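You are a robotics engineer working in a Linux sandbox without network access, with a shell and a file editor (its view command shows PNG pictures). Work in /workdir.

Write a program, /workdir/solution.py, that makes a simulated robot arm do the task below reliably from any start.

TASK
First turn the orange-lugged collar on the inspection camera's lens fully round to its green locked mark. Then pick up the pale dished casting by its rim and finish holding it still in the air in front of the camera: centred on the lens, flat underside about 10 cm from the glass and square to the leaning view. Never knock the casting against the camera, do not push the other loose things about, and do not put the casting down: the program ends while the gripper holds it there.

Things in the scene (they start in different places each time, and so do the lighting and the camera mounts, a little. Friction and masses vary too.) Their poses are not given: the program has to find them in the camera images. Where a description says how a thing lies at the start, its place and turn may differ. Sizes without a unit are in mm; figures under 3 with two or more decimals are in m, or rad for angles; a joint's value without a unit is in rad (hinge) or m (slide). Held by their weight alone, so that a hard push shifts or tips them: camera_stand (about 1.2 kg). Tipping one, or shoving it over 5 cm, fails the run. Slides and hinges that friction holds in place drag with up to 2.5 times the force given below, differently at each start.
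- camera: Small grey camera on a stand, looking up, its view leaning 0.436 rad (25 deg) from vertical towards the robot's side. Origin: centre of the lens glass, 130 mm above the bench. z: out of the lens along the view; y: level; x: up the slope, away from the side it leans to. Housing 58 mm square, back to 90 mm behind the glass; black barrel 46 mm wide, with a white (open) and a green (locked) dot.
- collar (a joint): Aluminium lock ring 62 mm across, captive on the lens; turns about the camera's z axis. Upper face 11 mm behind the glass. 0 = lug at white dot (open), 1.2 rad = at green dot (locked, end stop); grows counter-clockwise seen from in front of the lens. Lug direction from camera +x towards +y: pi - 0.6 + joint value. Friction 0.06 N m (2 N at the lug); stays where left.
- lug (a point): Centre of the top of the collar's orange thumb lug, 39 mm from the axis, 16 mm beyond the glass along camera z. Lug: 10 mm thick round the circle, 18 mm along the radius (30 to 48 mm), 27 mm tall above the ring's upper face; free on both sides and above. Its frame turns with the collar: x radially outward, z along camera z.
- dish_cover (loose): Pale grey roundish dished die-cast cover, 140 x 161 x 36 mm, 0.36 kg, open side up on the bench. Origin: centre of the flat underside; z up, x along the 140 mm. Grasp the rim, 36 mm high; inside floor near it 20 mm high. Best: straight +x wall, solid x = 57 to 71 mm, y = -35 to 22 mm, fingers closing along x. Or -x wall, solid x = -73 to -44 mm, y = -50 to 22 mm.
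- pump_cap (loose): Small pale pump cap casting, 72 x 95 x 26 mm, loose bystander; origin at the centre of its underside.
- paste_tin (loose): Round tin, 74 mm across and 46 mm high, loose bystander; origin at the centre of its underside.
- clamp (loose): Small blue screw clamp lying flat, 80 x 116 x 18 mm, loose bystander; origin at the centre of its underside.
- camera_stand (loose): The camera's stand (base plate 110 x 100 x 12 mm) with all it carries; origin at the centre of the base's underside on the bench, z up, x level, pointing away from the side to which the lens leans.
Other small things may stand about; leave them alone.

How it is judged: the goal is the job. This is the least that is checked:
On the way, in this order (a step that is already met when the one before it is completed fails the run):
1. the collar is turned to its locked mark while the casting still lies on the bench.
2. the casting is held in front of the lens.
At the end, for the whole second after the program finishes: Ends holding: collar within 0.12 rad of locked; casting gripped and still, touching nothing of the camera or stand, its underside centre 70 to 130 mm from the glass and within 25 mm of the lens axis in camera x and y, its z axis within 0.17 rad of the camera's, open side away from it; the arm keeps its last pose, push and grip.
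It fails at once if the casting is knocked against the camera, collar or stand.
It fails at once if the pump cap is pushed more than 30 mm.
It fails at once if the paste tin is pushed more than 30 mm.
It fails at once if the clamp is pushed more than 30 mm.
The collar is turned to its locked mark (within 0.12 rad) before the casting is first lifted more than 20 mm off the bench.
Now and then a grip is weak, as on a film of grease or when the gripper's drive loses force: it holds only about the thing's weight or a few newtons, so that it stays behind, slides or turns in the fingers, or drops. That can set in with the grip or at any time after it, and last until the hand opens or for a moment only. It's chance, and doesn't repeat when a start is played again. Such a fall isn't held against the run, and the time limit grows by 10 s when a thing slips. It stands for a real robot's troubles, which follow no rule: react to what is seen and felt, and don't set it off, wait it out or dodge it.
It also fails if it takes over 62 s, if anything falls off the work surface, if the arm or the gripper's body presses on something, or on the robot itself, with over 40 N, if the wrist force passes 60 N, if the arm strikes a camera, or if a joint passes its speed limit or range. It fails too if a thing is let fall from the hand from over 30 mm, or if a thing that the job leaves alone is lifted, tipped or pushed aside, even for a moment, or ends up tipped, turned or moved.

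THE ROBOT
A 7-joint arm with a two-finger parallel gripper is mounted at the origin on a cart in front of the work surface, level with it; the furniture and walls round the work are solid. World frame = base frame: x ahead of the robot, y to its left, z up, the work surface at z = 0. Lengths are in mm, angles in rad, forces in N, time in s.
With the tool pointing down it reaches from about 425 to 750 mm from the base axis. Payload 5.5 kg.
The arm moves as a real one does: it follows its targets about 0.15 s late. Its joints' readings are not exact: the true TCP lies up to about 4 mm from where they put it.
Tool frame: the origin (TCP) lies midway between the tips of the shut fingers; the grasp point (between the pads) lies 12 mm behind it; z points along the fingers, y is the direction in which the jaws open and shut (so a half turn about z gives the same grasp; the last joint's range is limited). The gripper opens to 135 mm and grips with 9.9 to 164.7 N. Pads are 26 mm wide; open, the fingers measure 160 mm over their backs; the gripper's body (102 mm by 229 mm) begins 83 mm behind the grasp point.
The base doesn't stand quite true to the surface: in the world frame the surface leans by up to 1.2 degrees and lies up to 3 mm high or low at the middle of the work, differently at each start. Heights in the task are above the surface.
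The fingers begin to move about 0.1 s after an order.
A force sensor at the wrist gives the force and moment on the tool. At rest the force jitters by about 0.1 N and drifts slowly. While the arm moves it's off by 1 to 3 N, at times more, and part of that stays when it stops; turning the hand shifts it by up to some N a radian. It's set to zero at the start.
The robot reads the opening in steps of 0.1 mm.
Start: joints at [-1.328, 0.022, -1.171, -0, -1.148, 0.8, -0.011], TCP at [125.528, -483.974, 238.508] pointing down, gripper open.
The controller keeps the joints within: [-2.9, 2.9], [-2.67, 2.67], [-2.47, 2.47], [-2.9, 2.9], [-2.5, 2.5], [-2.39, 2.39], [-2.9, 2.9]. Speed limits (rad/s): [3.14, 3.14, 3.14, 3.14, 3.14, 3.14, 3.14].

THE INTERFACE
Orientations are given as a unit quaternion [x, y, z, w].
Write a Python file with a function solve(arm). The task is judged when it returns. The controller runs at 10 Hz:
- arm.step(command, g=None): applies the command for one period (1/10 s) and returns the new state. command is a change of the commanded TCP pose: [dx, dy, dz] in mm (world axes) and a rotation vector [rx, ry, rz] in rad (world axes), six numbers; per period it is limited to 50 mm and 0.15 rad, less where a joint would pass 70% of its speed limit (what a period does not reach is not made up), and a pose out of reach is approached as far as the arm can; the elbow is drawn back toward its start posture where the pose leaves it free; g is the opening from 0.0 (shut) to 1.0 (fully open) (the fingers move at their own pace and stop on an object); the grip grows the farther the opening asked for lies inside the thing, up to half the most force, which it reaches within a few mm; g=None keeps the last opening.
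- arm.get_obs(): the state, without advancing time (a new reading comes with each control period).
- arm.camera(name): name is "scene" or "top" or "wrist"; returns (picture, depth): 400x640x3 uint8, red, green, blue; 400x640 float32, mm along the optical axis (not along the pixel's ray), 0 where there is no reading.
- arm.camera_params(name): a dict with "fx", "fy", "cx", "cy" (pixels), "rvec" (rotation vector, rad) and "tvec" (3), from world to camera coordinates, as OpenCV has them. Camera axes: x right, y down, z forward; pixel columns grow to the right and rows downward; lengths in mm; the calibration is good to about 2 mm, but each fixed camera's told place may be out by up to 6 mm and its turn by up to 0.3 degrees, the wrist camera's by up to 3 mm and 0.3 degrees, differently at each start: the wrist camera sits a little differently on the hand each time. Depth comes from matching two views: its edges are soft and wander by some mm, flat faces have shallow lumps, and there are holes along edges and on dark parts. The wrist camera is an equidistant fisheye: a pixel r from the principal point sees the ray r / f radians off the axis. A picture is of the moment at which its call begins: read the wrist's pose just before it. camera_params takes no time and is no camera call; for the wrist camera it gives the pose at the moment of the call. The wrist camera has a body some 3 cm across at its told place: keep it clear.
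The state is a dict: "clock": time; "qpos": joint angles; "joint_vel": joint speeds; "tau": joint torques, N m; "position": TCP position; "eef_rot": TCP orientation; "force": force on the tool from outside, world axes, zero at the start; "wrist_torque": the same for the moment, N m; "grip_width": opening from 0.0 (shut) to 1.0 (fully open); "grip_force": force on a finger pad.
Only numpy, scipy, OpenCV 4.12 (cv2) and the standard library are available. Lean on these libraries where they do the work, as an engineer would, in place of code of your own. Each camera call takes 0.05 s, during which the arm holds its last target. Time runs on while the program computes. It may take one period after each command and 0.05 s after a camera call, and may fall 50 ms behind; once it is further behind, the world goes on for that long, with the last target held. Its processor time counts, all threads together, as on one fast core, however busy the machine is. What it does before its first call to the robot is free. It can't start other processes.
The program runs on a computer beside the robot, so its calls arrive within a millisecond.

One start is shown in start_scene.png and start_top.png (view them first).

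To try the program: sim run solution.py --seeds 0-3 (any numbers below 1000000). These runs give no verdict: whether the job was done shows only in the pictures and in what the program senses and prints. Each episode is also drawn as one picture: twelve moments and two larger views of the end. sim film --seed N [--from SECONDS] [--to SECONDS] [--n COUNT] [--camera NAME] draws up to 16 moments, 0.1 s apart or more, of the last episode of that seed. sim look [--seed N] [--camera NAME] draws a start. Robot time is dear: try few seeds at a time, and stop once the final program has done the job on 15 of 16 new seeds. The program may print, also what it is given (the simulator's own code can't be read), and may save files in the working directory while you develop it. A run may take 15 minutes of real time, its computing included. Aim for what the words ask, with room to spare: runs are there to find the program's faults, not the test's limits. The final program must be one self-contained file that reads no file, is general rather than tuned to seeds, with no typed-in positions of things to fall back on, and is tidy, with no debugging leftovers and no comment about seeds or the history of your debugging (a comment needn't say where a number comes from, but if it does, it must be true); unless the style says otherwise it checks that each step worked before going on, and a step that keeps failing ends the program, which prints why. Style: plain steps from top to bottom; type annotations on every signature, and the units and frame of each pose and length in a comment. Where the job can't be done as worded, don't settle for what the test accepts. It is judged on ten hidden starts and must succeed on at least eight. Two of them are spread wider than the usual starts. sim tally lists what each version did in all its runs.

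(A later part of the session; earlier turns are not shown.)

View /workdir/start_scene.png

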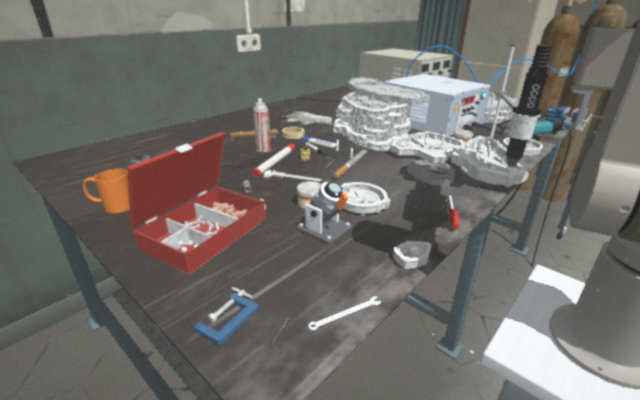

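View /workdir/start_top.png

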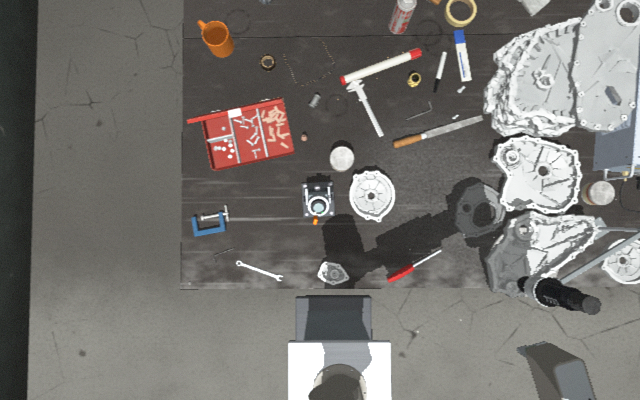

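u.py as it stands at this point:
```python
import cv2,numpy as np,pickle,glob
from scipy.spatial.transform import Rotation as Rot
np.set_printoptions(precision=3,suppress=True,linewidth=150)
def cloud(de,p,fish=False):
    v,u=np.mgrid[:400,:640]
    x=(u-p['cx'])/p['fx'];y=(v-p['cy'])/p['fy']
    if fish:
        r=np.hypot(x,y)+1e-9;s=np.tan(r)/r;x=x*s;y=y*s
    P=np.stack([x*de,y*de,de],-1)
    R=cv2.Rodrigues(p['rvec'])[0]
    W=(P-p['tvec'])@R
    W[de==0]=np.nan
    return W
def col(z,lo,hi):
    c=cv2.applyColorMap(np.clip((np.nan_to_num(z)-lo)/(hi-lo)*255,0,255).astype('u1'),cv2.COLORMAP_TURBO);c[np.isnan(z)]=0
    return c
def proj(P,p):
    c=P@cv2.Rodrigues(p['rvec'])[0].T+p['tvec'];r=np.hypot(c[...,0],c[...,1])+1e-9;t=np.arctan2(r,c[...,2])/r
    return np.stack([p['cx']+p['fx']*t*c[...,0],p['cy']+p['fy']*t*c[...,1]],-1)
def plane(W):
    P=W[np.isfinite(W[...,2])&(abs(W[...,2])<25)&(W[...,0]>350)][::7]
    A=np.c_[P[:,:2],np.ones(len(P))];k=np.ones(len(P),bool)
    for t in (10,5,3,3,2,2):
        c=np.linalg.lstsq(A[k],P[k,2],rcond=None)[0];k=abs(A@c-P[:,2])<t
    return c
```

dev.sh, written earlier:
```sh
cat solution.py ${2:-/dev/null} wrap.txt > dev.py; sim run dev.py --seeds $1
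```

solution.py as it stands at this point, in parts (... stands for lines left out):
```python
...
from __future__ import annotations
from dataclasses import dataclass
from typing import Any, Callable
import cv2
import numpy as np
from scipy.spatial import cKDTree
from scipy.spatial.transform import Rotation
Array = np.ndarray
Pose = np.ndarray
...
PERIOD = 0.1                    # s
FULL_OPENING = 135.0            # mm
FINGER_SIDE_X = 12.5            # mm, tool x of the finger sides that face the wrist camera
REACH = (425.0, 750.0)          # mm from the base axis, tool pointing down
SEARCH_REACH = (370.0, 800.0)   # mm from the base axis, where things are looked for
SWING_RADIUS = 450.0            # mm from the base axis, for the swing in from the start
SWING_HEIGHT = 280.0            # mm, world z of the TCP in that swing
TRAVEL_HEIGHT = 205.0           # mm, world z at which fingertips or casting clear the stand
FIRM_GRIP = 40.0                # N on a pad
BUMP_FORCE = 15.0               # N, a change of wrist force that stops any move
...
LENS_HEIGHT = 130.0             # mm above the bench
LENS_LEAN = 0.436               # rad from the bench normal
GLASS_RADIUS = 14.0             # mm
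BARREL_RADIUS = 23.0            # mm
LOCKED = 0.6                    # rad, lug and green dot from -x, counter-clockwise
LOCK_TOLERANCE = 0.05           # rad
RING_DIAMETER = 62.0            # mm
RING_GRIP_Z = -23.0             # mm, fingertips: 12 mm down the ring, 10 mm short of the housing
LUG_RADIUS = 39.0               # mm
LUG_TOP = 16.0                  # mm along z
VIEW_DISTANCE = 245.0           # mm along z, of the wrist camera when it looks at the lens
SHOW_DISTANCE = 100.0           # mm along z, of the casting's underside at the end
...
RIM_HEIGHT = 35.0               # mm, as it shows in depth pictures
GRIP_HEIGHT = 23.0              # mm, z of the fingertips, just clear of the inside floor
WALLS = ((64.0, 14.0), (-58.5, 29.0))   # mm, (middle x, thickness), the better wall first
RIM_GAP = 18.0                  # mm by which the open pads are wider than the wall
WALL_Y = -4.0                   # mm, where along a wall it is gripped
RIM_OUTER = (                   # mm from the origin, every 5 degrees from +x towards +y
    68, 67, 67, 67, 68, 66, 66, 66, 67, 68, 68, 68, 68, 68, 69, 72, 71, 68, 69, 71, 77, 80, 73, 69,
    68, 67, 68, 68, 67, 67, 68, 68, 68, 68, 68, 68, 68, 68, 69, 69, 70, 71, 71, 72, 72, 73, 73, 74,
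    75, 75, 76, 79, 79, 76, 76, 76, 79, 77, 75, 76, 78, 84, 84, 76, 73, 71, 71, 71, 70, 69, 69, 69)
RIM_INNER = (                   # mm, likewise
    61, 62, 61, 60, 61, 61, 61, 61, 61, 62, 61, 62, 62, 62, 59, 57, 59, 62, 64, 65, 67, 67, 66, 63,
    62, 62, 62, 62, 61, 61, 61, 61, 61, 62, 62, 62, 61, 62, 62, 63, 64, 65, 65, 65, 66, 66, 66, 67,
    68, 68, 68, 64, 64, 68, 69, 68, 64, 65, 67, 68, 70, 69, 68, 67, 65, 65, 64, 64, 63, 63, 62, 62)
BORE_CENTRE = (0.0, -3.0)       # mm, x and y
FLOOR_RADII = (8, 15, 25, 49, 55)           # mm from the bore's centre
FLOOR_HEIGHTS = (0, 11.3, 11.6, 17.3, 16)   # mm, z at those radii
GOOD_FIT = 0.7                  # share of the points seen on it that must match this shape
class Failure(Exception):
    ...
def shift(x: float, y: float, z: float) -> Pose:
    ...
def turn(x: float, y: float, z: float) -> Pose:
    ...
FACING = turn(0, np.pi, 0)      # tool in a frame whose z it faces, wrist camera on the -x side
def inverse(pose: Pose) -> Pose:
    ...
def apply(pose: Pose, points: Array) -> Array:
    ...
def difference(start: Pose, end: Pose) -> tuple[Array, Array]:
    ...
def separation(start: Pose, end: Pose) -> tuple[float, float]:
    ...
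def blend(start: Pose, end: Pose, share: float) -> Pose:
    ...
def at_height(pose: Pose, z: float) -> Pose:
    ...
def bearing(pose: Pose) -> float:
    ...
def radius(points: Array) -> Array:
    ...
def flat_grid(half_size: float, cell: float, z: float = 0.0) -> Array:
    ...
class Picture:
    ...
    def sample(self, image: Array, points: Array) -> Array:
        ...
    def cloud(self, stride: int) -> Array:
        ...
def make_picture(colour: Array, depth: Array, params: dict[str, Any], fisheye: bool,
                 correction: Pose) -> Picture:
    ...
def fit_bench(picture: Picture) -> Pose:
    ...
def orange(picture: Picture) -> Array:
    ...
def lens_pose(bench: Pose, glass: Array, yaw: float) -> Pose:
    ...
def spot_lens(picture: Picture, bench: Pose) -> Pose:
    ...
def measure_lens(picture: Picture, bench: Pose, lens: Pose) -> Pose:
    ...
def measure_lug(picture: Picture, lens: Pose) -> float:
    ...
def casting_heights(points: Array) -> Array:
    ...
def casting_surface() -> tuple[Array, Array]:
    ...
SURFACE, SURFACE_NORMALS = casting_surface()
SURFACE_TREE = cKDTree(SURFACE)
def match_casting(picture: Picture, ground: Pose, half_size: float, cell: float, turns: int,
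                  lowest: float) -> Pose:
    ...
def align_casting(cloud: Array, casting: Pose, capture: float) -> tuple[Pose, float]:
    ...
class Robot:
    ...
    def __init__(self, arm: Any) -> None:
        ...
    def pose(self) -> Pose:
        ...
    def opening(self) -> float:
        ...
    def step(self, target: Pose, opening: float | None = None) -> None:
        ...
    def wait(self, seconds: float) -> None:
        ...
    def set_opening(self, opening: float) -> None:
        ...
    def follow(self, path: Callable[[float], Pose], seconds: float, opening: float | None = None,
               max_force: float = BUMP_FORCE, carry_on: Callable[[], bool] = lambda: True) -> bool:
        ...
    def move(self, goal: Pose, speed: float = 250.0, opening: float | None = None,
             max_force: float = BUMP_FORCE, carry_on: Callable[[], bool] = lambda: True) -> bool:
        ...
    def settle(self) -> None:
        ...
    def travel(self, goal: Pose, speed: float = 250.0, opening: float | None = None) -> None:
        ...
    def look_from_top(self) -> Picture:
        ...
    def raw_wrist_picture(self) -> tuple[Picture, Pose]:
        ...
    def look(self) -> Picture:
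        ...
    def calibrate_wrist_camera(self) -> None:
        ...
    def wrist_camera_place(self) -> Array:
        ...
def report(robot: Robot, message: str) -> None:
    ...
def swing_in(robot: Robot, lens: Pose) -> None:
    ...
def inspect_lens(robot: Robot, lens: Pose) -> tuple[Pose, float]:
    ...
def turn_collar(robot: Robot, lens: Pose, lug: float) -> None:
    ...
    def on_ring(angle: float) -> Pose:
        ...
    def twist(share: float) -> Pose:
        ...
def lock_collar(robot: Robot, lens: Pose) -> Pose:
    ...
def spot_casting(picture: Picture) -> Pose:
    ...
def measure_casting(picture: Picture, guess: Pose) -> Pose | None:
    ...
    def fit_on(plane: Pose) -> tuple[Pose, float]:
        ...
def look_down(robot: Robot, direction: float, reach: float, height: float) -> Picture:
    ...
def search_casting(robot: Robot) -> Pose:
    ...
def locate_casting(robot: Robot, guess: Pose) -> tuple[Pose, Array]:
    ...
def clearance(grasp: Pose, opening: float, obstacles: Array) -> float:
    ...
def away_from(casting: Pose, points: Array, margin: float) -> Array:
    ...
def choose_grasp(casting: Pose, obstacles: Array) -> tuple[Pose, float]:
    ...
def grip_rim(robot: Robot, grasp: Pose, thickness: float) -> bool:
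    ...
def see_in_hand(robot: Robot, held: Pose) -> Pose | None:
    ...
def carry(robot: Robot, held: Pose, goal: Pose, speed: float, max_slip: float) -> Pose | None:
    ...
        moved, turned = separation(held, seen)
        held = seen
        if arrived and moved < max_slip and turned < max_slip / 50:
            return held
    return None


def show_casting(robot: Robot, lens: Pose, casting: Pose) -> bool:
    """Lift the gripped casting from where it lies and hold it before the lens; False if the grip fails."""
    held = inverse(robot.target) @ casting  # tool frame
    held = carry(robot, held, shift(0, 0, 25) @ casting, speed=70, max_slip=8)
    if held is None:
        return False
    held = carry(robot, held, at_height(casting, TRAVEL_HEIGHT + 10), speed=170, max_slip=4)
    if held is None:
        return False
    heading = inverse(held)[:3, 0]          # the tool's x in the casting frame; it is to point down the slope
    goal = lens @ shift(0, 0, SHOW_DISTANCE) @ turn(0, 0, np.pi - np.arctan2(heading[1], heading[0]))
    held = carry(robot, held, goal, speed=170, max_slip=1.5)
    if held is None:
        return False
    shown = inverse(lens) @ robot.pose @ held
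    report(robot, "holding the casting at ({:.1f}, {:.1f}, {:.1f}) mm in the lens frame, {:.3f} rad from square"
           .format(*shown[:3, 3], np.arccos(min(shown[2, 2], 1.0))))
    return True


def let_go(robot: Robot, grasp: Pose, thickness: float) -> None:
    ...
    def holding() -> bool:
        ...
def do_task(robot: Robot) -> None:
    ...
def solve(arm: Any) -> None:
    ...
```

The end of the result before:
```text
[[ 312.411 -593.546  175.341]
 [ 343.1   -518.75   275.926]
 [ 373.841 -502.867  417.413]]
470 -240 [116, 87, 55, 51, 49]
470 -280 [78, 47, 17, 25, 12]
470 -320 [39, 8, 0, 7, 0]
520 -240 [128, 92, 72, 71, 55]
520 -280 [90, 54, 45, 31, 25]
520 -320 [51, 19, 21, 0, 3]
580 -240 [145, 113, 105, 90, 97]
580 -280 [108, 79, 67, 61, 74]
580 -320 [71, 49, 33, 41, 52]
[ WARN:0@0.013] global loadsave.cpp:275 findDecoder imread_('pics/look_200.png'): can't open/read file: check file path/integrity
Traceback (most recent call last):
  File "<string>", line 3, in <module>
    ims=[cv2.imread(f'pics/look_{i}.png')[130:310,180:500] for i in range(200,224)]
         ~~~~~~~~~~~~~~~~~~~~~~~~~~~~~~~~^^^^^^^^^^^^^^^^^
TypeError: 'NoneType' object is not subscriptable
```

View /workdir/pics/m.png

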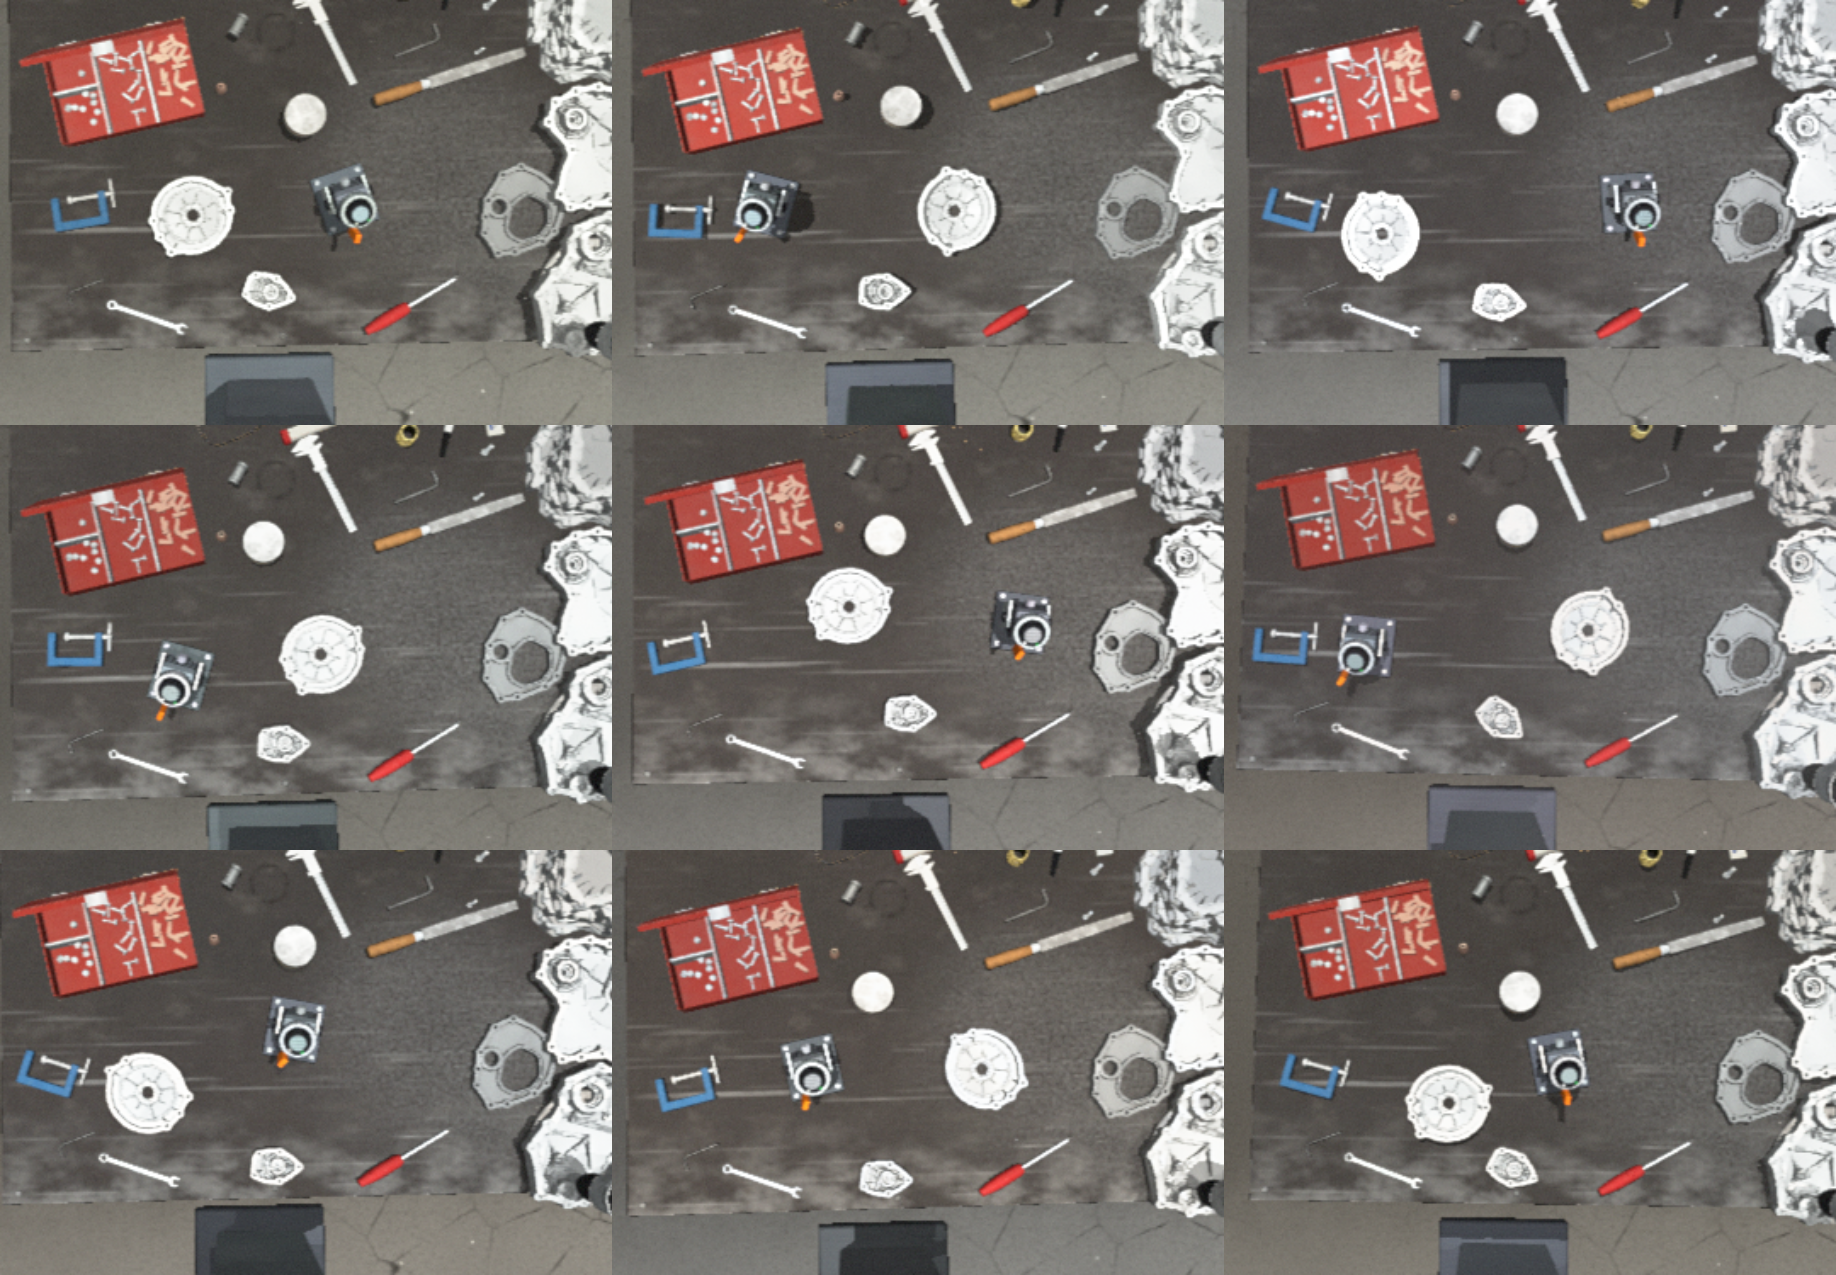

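```bash
cd /workdir; python -c "
import cv2,numpy as np,glob,os
fs=sorted(glob.glob('pics/look_*'),key=os.path.getmtime)[-24:]
ims=[cv2.imread(f)[130:310,180:500] for f in fs]
cv2.imwrite('pics/m.png',np.vstack([np.hstack(ims[i:i+6]) for i in range(0,24,6)]))"; sed -n 1,66p solution.py; sed -n '/^def let_go/,$p' solution.py; grep -n -i -E "seed|debug|open\(" solution.py
```

View /workdir/pics/m.png

```text
"""Lock the inspection camera's collar, then hold the dished casting in front of its lens.

Lengths are in mm, speeds in mm/s, angles in rad, forces in N, times in s, bare numbers
in the code included. A Pose is a 4 x 4 matrix that maps its own frame into the world
frame, unless its comment names another parent frame.
Frames:
  world, tool, casting  as in the task.
  lens   the task's "camera" frame: origin on the glass, z along the view, x up the slope.
  bench  the work surface as measured: z is the height above it, x and y near the world's.
"""
from __future__ import annotations

from dataclasses import dataclass
from typing import Any, Callable

import cv2
import numpy as np
from scipy.spatial import cKDTree
from scipy.spatial.transform import Rotation

Array = np.ndarray
Pose = np.ndarray

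# Robot.
PERIOD = 0.1                    # s
FULL_OPENING = 135.0            # mm
FINGER_SIDE_X = 12.5            # mm, tool x of the finger sides that face the wrist camera
REACH = (425.0, 750.0)          # mm from the base axis, tool pointing down
SEARCH_REACH = (370.0, 800.0)   # mm from the base axis, where things are looked for
SWING_RADIUS = 450.0            # mm from the base axis, for the swing in from the start
SWING_HEIGHT = 280.0            # mm, world z of the TCP in that swing
TRAVEL_HEIGHT = 205.0           # mm, world z at which fingertips or casting clear the stand
FIRM_GRIP = 40.0                # N on a pad
BUMP_FORCE = 15.0               # N, a change of wrist force that stops any move

# Inspection camera, lens frame.
LENS_HEIGHT = 130.0             # mm above the bench
LENS_LEAN = 0.436               # rad from the bench normal
GLASS_RADIUS = 14.0             # mm
BARREL_RADIUS = 23.0            # mm
LOCKED = 0.6                    # rad, lug and green dot from -x, counter-clockwise
LOCK_TOLERANCE = 0.05           # rad
RING_DIAMETER = 62.0            # mm
RING_GRIP_Z = -23.0             # mm, fingertips: 12 mm down the ring, 10 mm short of the housing
LUG_RADIUS = 39.0               # mm
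LUG_TOP = 16.0                  # mm along z
VIEW_DISTANCE = 245.0           # mm along z, of the wrist camera when it looks at the lens
SHOW_DISTANCE = 100.0           # mm along z, of the casting's underside at the end

# Casting, casting frame. The rim and floor shapes were measured in wrist depth pictures.
RIM_HEIGHT = 35.0               # mm, as it shows in depth pictures
GRIP_HEIGHT = 23.0              # mm, z of the fingertips, just clear of the inside floor
WALLS = ((64.0, 14.0), (-58.5, 29.0))   # mm, (middle x, thickness), the better wall first
RIM_GAP = 18.0                  # mm by which the open pads are wider than the wall
WALL_Y = -4.0                   # mm, where along a wall it is gripped
RIM_OUTER = (                   # mm from the origin, every 5 degrees from +x towards +y
    68, 67, 67, 67, 68, 66, 66, 66, 67, 68, 68, 68, 68, 68, 69, 72, 71, 68, 69, 71, 77, 80, 73, 69,
    68, 67, 68, 68, 67, 67, 68, 68, 68, 68, 68, 68, 68, 68, 69, 69, 70, 71, 71, 72, 72, 73, 73, 74,
    75, 75, 76, 79, 79, 76, 76, 76, 79, 77, 75, 76, 78, 84, 84, 76, 73, 71, 71, 71, 70, 69, 69, 69)
RIM_INNER = (                   # mm, likewise
    61, 62, 61, 60, 61, 61, 61, 61, 61, 62, 61, 62, 62, 62, 59, 57, 59, 62, 64, 65, 67, 67, 66, 63,
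    62, 62, 62, 62, 61, 61, 61, 61, 61, 62, 62, 62, 61, 62, 62, 63, 64, 65, 65, 65, 66, 66, 66, 67,
    68, 68, 68, 64, 64, 68, 69, 68, 64, 65, 67, 68, 70, 69, 68, 67, 65, 65, 64, 64, 63, 63, 62, 62)
BORE_CENTRE = (0.0, -3.0)       # mm, x and y
FLOOR_RADII = (8, 15, 25, 49, 55)           # mm from the bore's centre
FLOOR_HEIGHTS = (0, 11.3, 11.6, 17.3, 16)   # mm, z at those radii
def let_go(robot: Robot, grasp: Pose, thickness: float) -> None:
    """Open the hand after a failed grip; if it still has the casting, lower that to its old place first."""
    def holding() -> bool:
        return robot.opening > 3 and robot.state["grip_force"] > 0.5     # mm, N

    if holding() and radius(robot.target[:3, 3] - grasp[:3, 3]) > 15:
        clear = TRAVEL_HEIGHT + 70          # mm, with room for a casting that hangs down
        for waypoint in (at_height(robot.target, clear), at_height(grasp, clear)):
            if not robot.move(waypoint, 170, carry_on=holding) and holding():
                raise Failure("the casting met something on its way back")
            if not holding():
                break
    for height, speed, max_force in ((70, 170, 12), (12, 60, 12), (0, 10, 6)):  # mm above the grasp, mm/s, N
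        waypoint = shift(0, 0, height) @ grasp
        if holding() and robot.target[2, 3] > waypoint[2, 3] + 1:
            if not robot.move(waypoint, speed, max_force=max_force, carry_on=holding):
                break
    robot.set_opening(thickness + RIM_GAP)


# ---------------------------------------------------------------- the task

def do_task(robot: Robot) -> None:
    # 1. Find the camera and the casting from overhead, while the arm is out of the way.
    overhead = robot.look_from_top()
    lens = spot_lens(overhead, fit_bench(overhead))
    casting = spot_casting(overhead)
    surroundings = away_from(casting, overhead.cloud(1), 22)    # mm, world frame

    # 2. Bring the hand over the bench and check the wrist camera against the fingers.
    robot.calibrate_wrist_camera()
    swing_in(robot, lens)

    # 3. Lock the collar.
    lens = lock_collar(robot, lens)

    # 4. Pick the casting up and show it to the lens; start again if the grip fails.
    for _ in range(4):
        casting, cloud = locate_casting(robot, casting)
        grasp, thickness = choose_grasp(casting, np.vstack([surroundings, away_from(casting, cloud, 12)]))
        if grip_rim(robot, grasp, thickness) and show_casting(robot, lens, casting):
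            return
        report(robot, "the grip failed")
        let_go(robot, grasp, thickness)
        if robot.target[2, 3] > grasp[2, 3] + 80:
            # It fell from high up: it may lie anywhere, and may have shifted the stand or the collar.
            casting = search_casting(robot)
            lens = lock_collar(robot, lens)
    raise Failure("the grip on the casting keeps failing")


def solve(arm: Any) -> None:
    robot = Robot(arm)
    try:
        do_task(robot)
    except Failure as failure:
        report(robot, f"stopped: {failure}")
```

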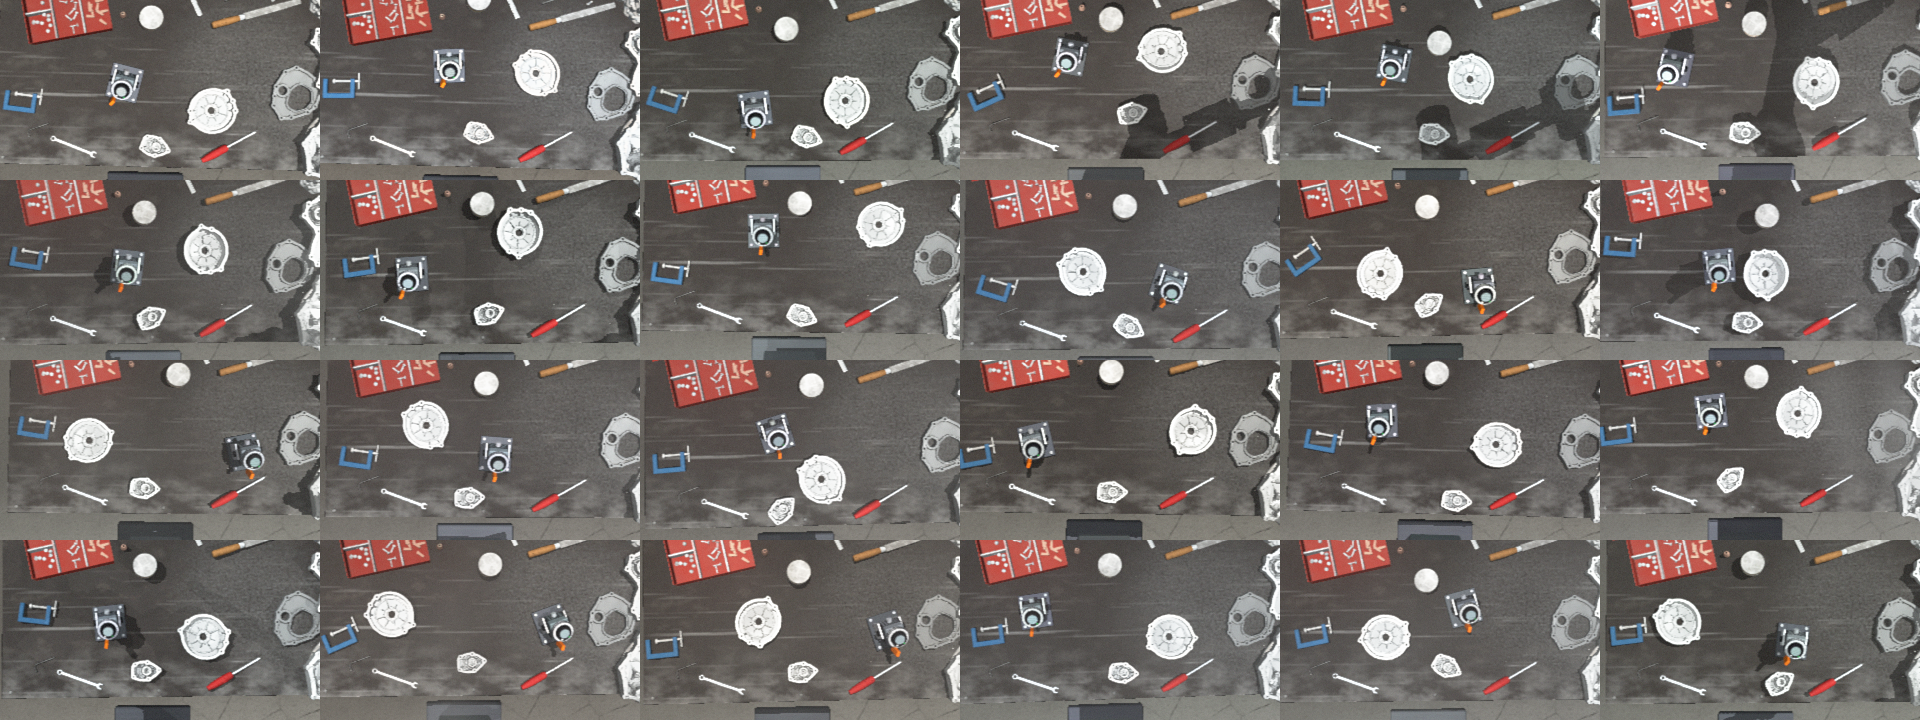

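```bash
cd /workdir; cp solution.py v12.py; python - <<'E'
s=open('solution.py').read()
def rep(a,b):
    global s
    assert s.count(a)==1,a
    s=s.replace(a,b)
rep('''def show_casting(robot: Robot, lens: Pose, casting: Pose) -> bool:
''','''def choose_show_pose(lens: Pose, held: Pose, surroundings: Array) -> Pose:
    """The casting's pose before the lens, given its pose in the tool frame and obstacle points (mm, world).

    Its turn about the lens axis is free: the wrist camera goes on the low side, unless the hand
    would then be close to something tall.
    """
    tall = surroundings[surroundings[:, 2] > TRAVEL_HEIGHT]

    def room(casting: Pose) -> float:
        """The hand's least gap to the tall things, mm; 60 is counted as plenty."""
        points = apply(held @ inverse(casting), tall)       # mm, tool frame
        gaps = [np.linalg.norm(np.maximum(np.abs(points - centre) - half, 0), axis=1) for centre, half in HAND]
        return float(np.min(gaps, initial=60.0))

    heading = inverse(held)[:3, 0]          # the tool's x in the casting frame
    low_side = np.pi - np.arctan2(heading[1], heading[0])   # rad
    return max((lens @ shift(0, 0, SHOW_DISTANCE) @ turn(0, 0, low_side + extra)
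                for extra in (0, -0.4, 0.4, -0.8, 0.8)), key=room)


def show_casting(robot: Robot, lens: Pose, casting: Pose, surroundings: Array) -> bool:
''')
a=s.index("    heading = inverse(held)[:3, 0]          # the tool's x in the casting frame; it is");b=s.index("    if held is None:\n        return False\n    shown")
s=s[:a]+"    held = carry(robot, held, choose_show_pose(lens, held, surroundings), speed=170, max_slip=1.5)\n"+s[b:]
rep("show_casting(robot, lens, casting):","show_casting(robot, lens, casting, surroundings):")
rep("BUMP_FORCE = 15.0               # N, a change of wrist force that stops any move\n","""BUMP_FORCE = 15.0               # N, a change of wrist force that stops any move
HAND = (                        # mm, tool frame: (centre, half sizes) of boxes round the upper hand
    ((0, 0, -160), (51, 115, 65)),      # gripper body
    ((80, -10, -200), (35, 35, 35)),    # wrist camera and its bracket
    ((0, 0, -340), (55, 55, 120)))      # wrist
""")
rep('''        report(robot, "the grip failed")
''','''        report(robot, f"the grip failed: opening {robot.opening:.1f} mm, force {robot.state['grip_force']:.0f} N")
''')
open('solution.py','w').write(s)
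E
OPENBLAS_NUM_THREADS=1 python -c "
from u import *
import solution as S,time
log,sh=pickle.load(open('data/r92053.pkl','rb'))
top=S.make_picture(*sh[0][1],sh[0][2],False,np.eye(4)).cloud(1)
q=np.vstack([S.make_picture(*s[1],s[2],False,np.eye(4)).cloud(1) for s in sh if s[0] in('top','scene')])
q=q[(q[:,2]>170)&(q[:,2]<480)&(q[:,0]>290)&(q[:,0]<450)&(q[:,1]<-470)&(q[:,1]>-620)]
def gap(T):
  p=S.apply(S.inverse(T),q)
  return int(min(np.sort(np.linalg.norm(np.maximum(abs(p-c)-h,0),axis=1))[5] for c,h in S.HAND))
for s in (-1,1):
 held=S.inverse(S.shift(0,s*65,23)@S.FACING)
 for x in (470,520,580):
  for y in (-280,-320,0,250):
   r=[];t=time.time()
   for a in (-.3,0,.3,.45,.6):
    L=S.lens_pose(np.eye(4),np.array([x,y,130.]),a);C=S.choose_show_pose(L,held,top);D=S.inverse(L)@C;r.append((gap(C@S.inverse(held)),round(float(np.arctan2(D[1,0],D[0,0])),1)))
   print(s,x,y,r,round((time.time()-t)/5,3))
"
```

```text
-1 470 -280 [(74, 0.4), (81, 0.8), (65, 0.8), (60, 0.8), (53, 0.8)] 0.012
-1 470 -320 [(76, 0.8), (42, 0.8), (30, 0.8), (23, 0.8), (25, 0.8)] 0.01
-1 470 0 [(352, -0.0), (327, 0.0), (291, 0.0), (278, 0.0), (274, 0.0)] 0.01
-1 470 250 [(601, -0.0), (574, 0.0), (538, 0.0), (523, 0.0), (515, 0.0)] 0.011
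-1 520 -280 [(90, -0.0), (86, 0.4), (85, 0.8), (78, 0.8), (86, 0.8)] 0.01
-1 520 -320 [(86, 0.8), (60, 0.8), (50, 0.8), (50, 0.8), (69, 0.8)] 0.01
-1 520 0 [(360, -0.0), (329, 0.0), (297, 0.0), (288, 0.0), (286, 0.0)] 0.011
-1 520 250 [(606, -0.0), (576, 0.0), (540, 0.0), (528, 0.0), (524, 0.0)] 0.012
-1 580 -280 [(108, -0.0), (79, 0.0), (67, 0.0), (61, 0.0), (74, 0.0)] 0.013
-1 580 -320 [(71, -0.0), (67, 0.4), (64, 0.4), (65, 0.4), (81, 0.4)] 0.014
-1 580 0 [(375, -0.0), (338, 0.0), (312, 0.0), (311, 0.0), (297, 0.0)] 0.013
-1 580 250 [(616, -0.0), (583, 0.0), (548, 0.0), (540, 0.0), (537, 0.0)] 0.012
1 470 -280 [(206, -0.0), (177, 0.0), (136, 0.0), (131, -0.4), (106, -0.4)] 0.012
1 470 -320 [(168, -0.0), (137, 0.0), (97, -0.8), (92, -0.4), (75, -0.8)] 0.013
1 470 0 [(480, -0.0), (455, 0.0), (414, 0.0), (392, 0.0), (371, 0.0)] 0.012
1 470 250 [(727, -0.0), (703, 0.0), (662, 0.0), (638, 0.0), (616, 0.0)] 0.012
1 520 -280 [(219, -0.0), (180, 0.0), (138, 0.0), (118, 0.0), (105, 0.0)] 0.012
1 520 -320 [(181, -0.0), (141, 0.0), (99, 0.0), (89, -0.4), (69, -0.4)] 0.012
1 520 0 [(489, -0.0), (457, 0.0), (414, 0.0), (393, 0.0), (374, 0.0)] 0.012
1 520 250 [(734, -0.0), (705, 0.0), (661, 0.0), (638, 0.0), (618, 0.0)] 0.011
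1 580 -280 [(237, -0.0), (195, 0.0), (155, 0.0), (143, 0.0), (115, 0.0)] 0.012
1 580 -320 [(200, -0.0), (159, 0.0), (120, 0.0), (108, 0.0), (76, 0.0)] 0.012
1 580 0 [(505, -0.0), (465, 0.0), (421, 0.0), (400, 0.0), (385, 0.0)] 0.012
1 580 250 [(745, -0.0), (711, 0.0), (664, 0.0), (643, 0.0), (625, 0.0)] 0.012
```

```bash
cd /workdir; sim run solution.py --seeds 207,210,211,212,214,219,220,223
```

```text
seed 207: ran (29.52 s, 0.12 s of it while the program computed)
  peaks (forces smoothed over 0.04 s; joint_speed as a share of its limit): {'wrist_N': 14.24, 'joint_speed': 0.32}
  printed:
      5.3 s  turning the collar by 1.17 rad
     14.2 s  collar locked, lug +0.014 rad from the green dot
     28.2 s  holding the casting at (-0.0, -0.5, 100.6) mm in the lens frame, 0.001 rad from square
seed 210: ran (26.25 s, 0.05 s of it while the program computed)
  peaks (forces smoothed over 0.04 s; joint_speed as a share of its limit): {'wrist_N': 14.08, 'joint_speed': 0.42}
  printed:
      4.2 s  turning the collar by 0.97 rad
     12.6 s  collar locked, lug -0.003 rad from the green dot
     24.9 s  holding the casting at (0.2, -0.8, 100.6) mm in the lens frame, 0.001 rad from square
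seed 211: ran (25.67 s, 0.07 s of it while the program computed)
  peaks (forces smoothed over 0.04 s; joint_speed as a share of its limit): {'wrist_N': 11.7, 'joint_speed': 0.31}
  printed:
      5.1 s  turning the collar by 1.09 rad
     13.7 s  collar locked, lug +0.005 rad from the green dot
     24.3 s  holding the casting at (-1.1, -0.1, 100.4) mm in the lens frame, 0.002 rad from square
seed 212: ran (30.27 s, 0.12 s of it while the program computed)
  peaks (forces smoothed over 0.04 s; joint_speed as a share of its limit): {'wrist_N': 13.39, 'joint_speed': 0.4}
  printed:
      5.3 s  turning the collar by 1.05 rad
     13.9 s  collar locked, lug +0.026 rad from the green dot
     28.9 s  holding the casting at (-0.4, -0.3, 100.4) mm in the lens frame, 0.001 rad from square
seed 214: ran (26.53 s, 0.18 s of it while the program computed)
  peaks (forces smoothed over 0.04 s; joint_speed as a share of its limit): {'wrist_N': 10.9, 'joint_speed': 0.35}
  printed:
      5.9 s  turning the collar by 0.81 rad
     14.1 s  collar locked, lug +0.008 rad from the green dot
     25.2 s  holding the casting at (-0.1, -0.2, 100.6) mm in the lens frame, 0.002 rad from square
seed 219: ran (29.41 s, 0.06 s of it while the program computed)
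  peaks (forces smoothed over 0.04 s; joint_speed as a share of its limit): {'wrist_N': 14.52, 'joint_speed': 0.4}
  printed:
      5.4 s  turning the collar by 1.08 rad
     14.2 s  collar locked, lug +0.009 rad from the green dot
     28.1 s  holding the casting at (-0.1, -0.3, 100.6) mm in the lens frame, 0.001 rad from square
seed 220: ran (28.75 s)
  peaks (forces smoothed over 0.04 s; joint_speed as a share of its limit): {'wrist_N': 12.53, 'joint_speed': 0.48}
  printed:
      5.2 s  turning the collar by 1.08 rad
     14.0 s  collar locked, lug -0.004 rad from the green dot
     27.4 s  holding the casting at (-0.1, -0.2, 100.6) mm in the lens frame, 0.002 rad from square
seed 223: ran (28.9 s)
  peaks (forces smoothed over 0.04 s; joint_speed as a share of its limit): {'wrist_N': 8.08, 'joint_speed': 0.35}
  printed:
      5.3 s  turning the collar by 1.16 rad
     14.2 s  collar locked, lug +0.012 rad from the green dot
     27.6 s  holding the casting at (0.1, -1.0, 100.3) mm in the lens frame, 0.002 rad from square
seed 207 drawn, picture: /workdir/pics/film_51_207.png
seed 210 drawn, picture: /workdir/pics/film_51_210.png
seed 211 drawn, picture: /workdir/pics/film_51_211.png
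seed 212 drawn, picture: /workdir/pics/film_51_212.png
seed 214 drawn, picture: /workdir/pics/film_51_214.png
seed 219 drawn, picture: /workdir/pics/film_51_219.png
seed 220 drawn, picture: /workdir/pics/film_51_220.png
seed 223 drawn, picture: /workdir/pics/film_51_223.png
8 run
```

```bash
cd /workdir; sim run solution.py --seeds 300-307; sim tally | tail -2
```

View /workdir/pics/film_51_211.png

View /workdir/pics/film_51_212.png

```text
seed 300: ran (27.21 s, 0.06 s of it while the program computed)
  peaks (forces smoothed over 0.04 s; joint_speed as a share of its limit): {'wrist_N': 8.19, 'joint_speed': 0.32}
  printed:
      6.1 s  turning the collar by 0.89 rad
     14.2 s  collar locked, lug +0.007 rad from the green dot
     25.9 s  holding the casting at (-0.1, 0.4, 100.5) mm in the lens frame, 0.002 rad from square
seed 301: ran (29.81 s, 0.06 s of it while the program computed)
  peaks (forces smoothed over 0.04 s; joint_speed as a share of its limit): {'wrist_N': 10.16, 'joint_speed': 0.39}
  printed:
      5.4 s  turning the collar by 1.14 rad
     14.3 s  collar locked, lug +0.011 rad from the green dot
     28.5 s  holding the casting at (0.2, 0.0, 100.9) mm in the lens frame, 0.002 rad from square
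seed 302: ran (28.6 s, 0.05 s of it while the program computed)
  peaks (forces smoothed over 0.04 s; joint_speed as a share of its limit): {'wrist_N': 10.33, 'joint_speed': 0.43}
  printed:
      5.3 s  turning the collar by 0.90 rad
     13.4 s  collar locked, lug +0.013 rad from the green dot
     27.2 s  holding the casting at (0.1, -0.2, 100.5) mm in the lens frame, 0.001 rad from square
seed 303: ran (28.11 s, 0.06 s of it while the program computed)
  peaks (forces smoothed over 0.04 s; joint_speed as a share of its limit): {'wrist_N': 8.23, 'joint_speed': 0.35}
  printed:
      5.5 s  turning the collar by 0.90 rad
     13.5 s  collar locked, lug +0.001 rad from the green dot
     26.8 s  holding the casting at (0.8, -0.2, 101.7) mm in the lens frame, 0.003 rad from square
seed 304: ran (28.21 s, 0.06 s of it while the program computed)
  peaks (forces smoothed over 0.04 s; joint_speed as a share of its limit): {'wrist_N': 11.84, 'joint_speed': 0.35}
  printed:
      6.1 s  turning the collar by 1.17 rad
     15.2 s  collar locked, lug +0.000 rad from the green dot
     26.9 s  holding the casting at (-1.8, -0.2, 100.5) mm in the lens frame, 0.004 rad from square
seed 305: ran (27.82 s, 0.07 s of it while the program computed)
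  peaks (forces smoothed over 0.04 s; joint_speed as a share of its limit): {'wrist_N': 15.43, 'joint_speed': 0.39}
  printed:
      5.6 s  turning the collar by 1.00 rad
     14.1 s  collar locked, lug +0.007 rad from the green dot
     26.5 s  holding the casting at (-0.1, -0.3, 100.5) mm in the lens frame, 0.000 rad from square
seed 306: ran (29.1 s, 0.05 s of it while the program computed)
  peaks (forces smoothed over 0.04 s; joint_speed as a share of its limit): {'wrist_N': 10.56, 'joint_speed': 0.43}
  printed:
      5.9 s  turning the collar by 1.13 rad
     14.9 s  collar locked, lug -0.002 rad from the green dot
     27.8 s  holding the casting at (-0.3, -0.3, 100.5) mm in the lens frame, 0.001 rad from square
seed 307: ran (29.2 s, 0.05 s of it while the program computed)
  peaks (forces smoothed over 0.04 s; joint_speed as a share of its limit): {'wrist_N': 12.02, 'joint_speed': 0.36}
  printed:
      6.7 s  turning the collar by 1.16 rad
     15.6 s  collar locked, lug +0.003 rad from the green dot
     27.9 s  holding the casting at (1.1, -0.5, 100.6) mm in the lens frame, 0.002 rad from square
seed 300 drawn, picture: /workdir/pics/film_59_300.png
seed 301 drawn, picture: /workdir/pics/film_59_301.png
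seed 302 drawn, picture: /workdir/pics/film_59_302.png
seed 303 drawn, picture: /workdir/pics/film_59_303.png
seed 304 drawn, picture: /workdir/pics/film_59_304.png
seed 305 drawn, picture: /workdir/pics/film_59_305.png
seed 306 drawn, picture: /workdir/pics/film_59_306.png
seed 307 drawn, picture: /workdir/pics/film_59_307.png
8 run
version 14, dev.py: 1 runs, on seeds 104; peak wrist force 10 N, highest fall 0 mm, largest shift of a thing to be left alone 0 mm
version 15, solution.py as it stands: 16 runs, on seeds 207,210-212,214,219-220,223,300-307; peak wrist force 15 N, highest fall 0 mm, largest shift of a thing to be left alone 0 mm
```

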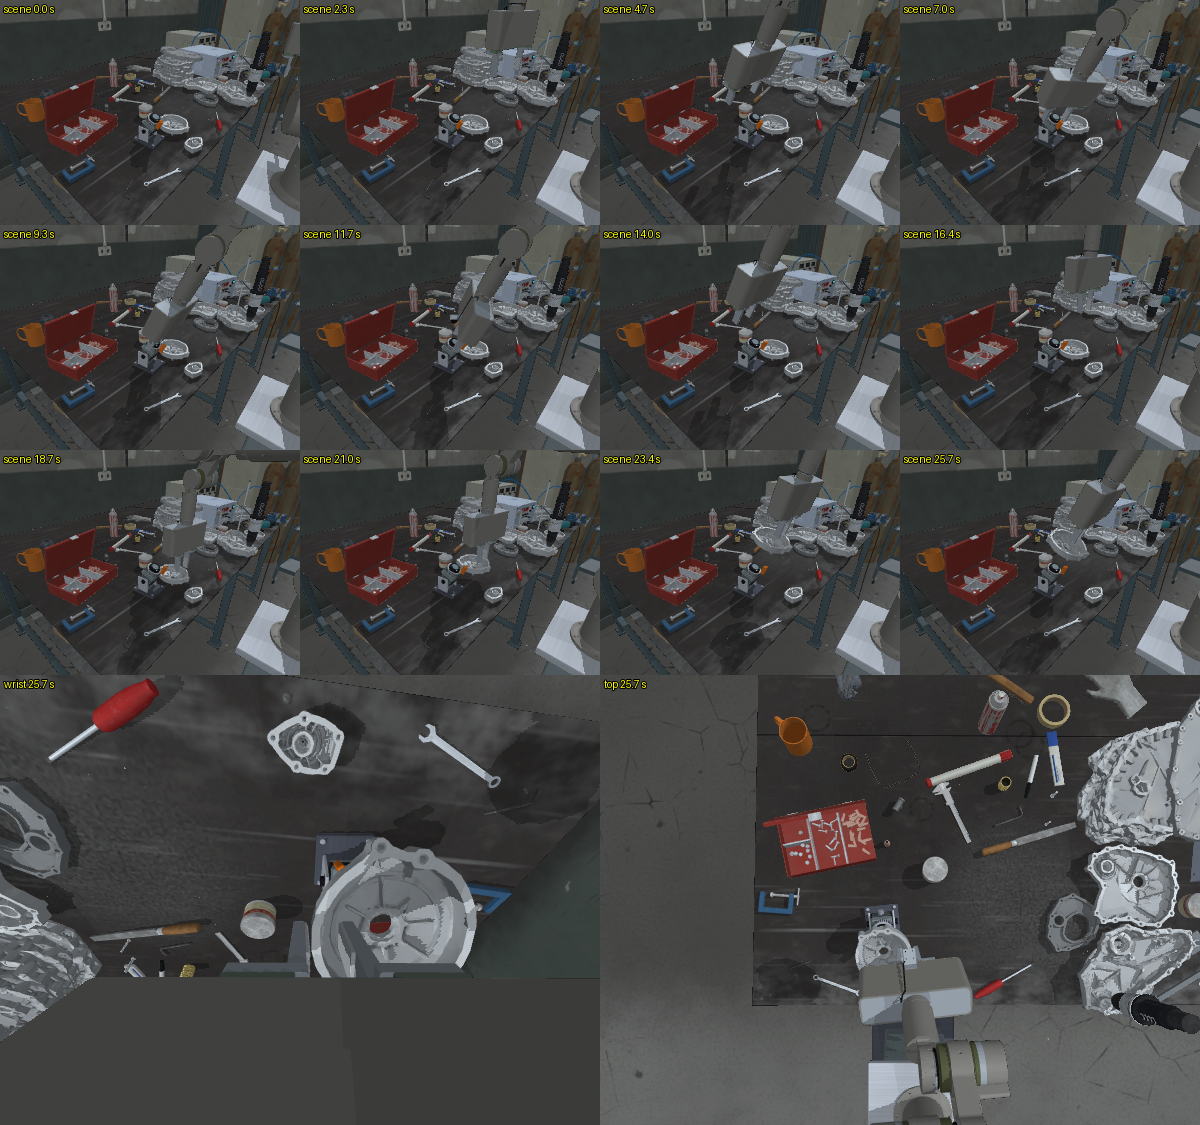

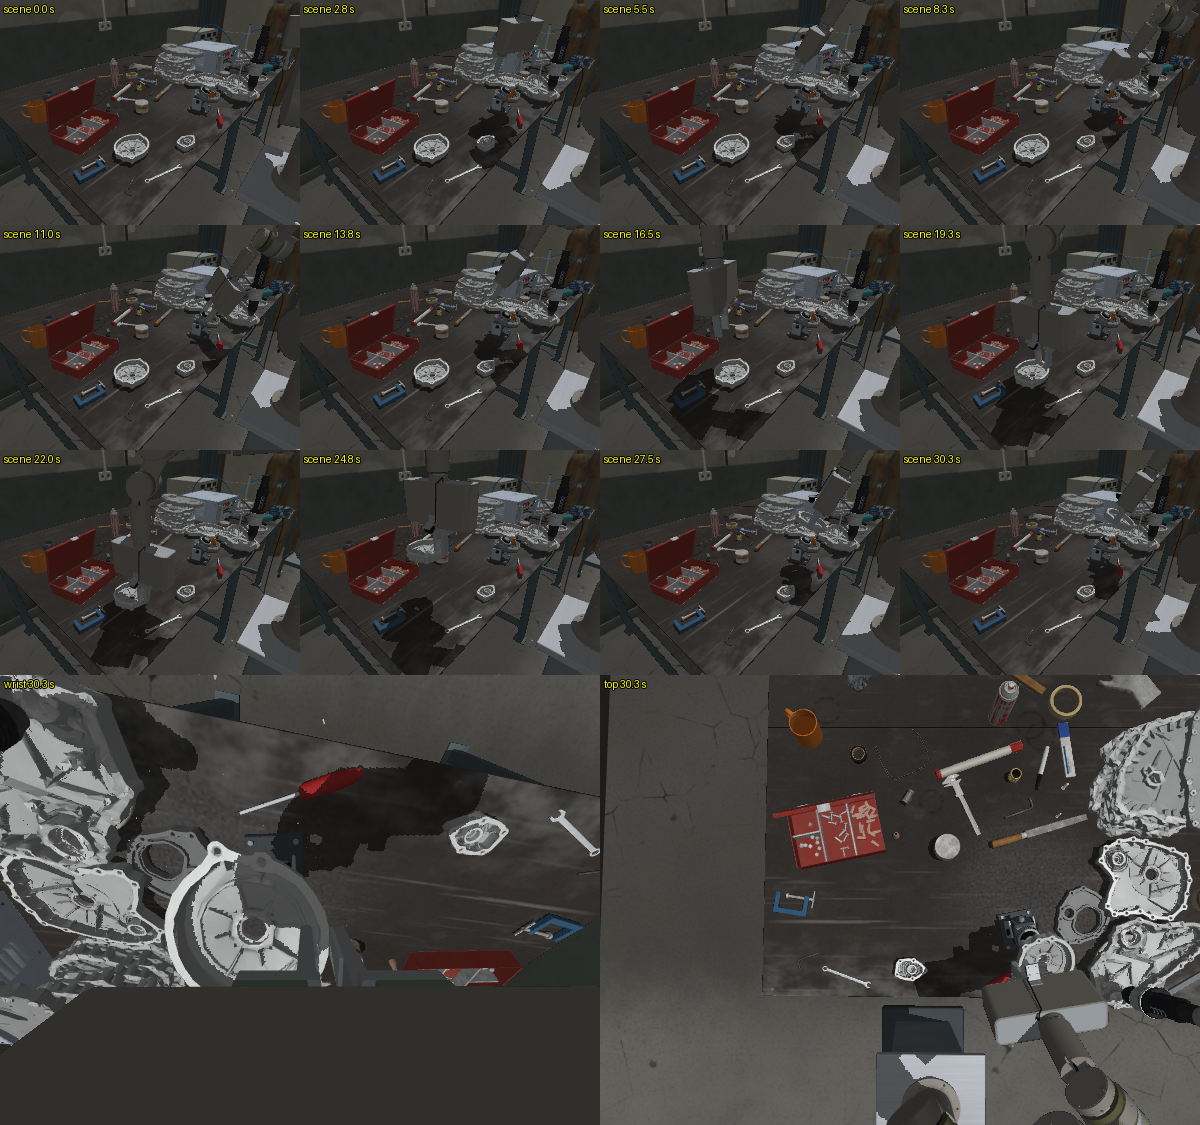

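```bash
cd /workdir; rm -rf dev.py dev.sh wrap.txt inj.txt x.txt probe.py reach.py tpl.py t1.py t2.py lg.py u.py v12.py data __pycache__; ls; wc -l solution.py
```

```text
pics
solution.py
start_scene.png
start_top.png
800 solution.py
```

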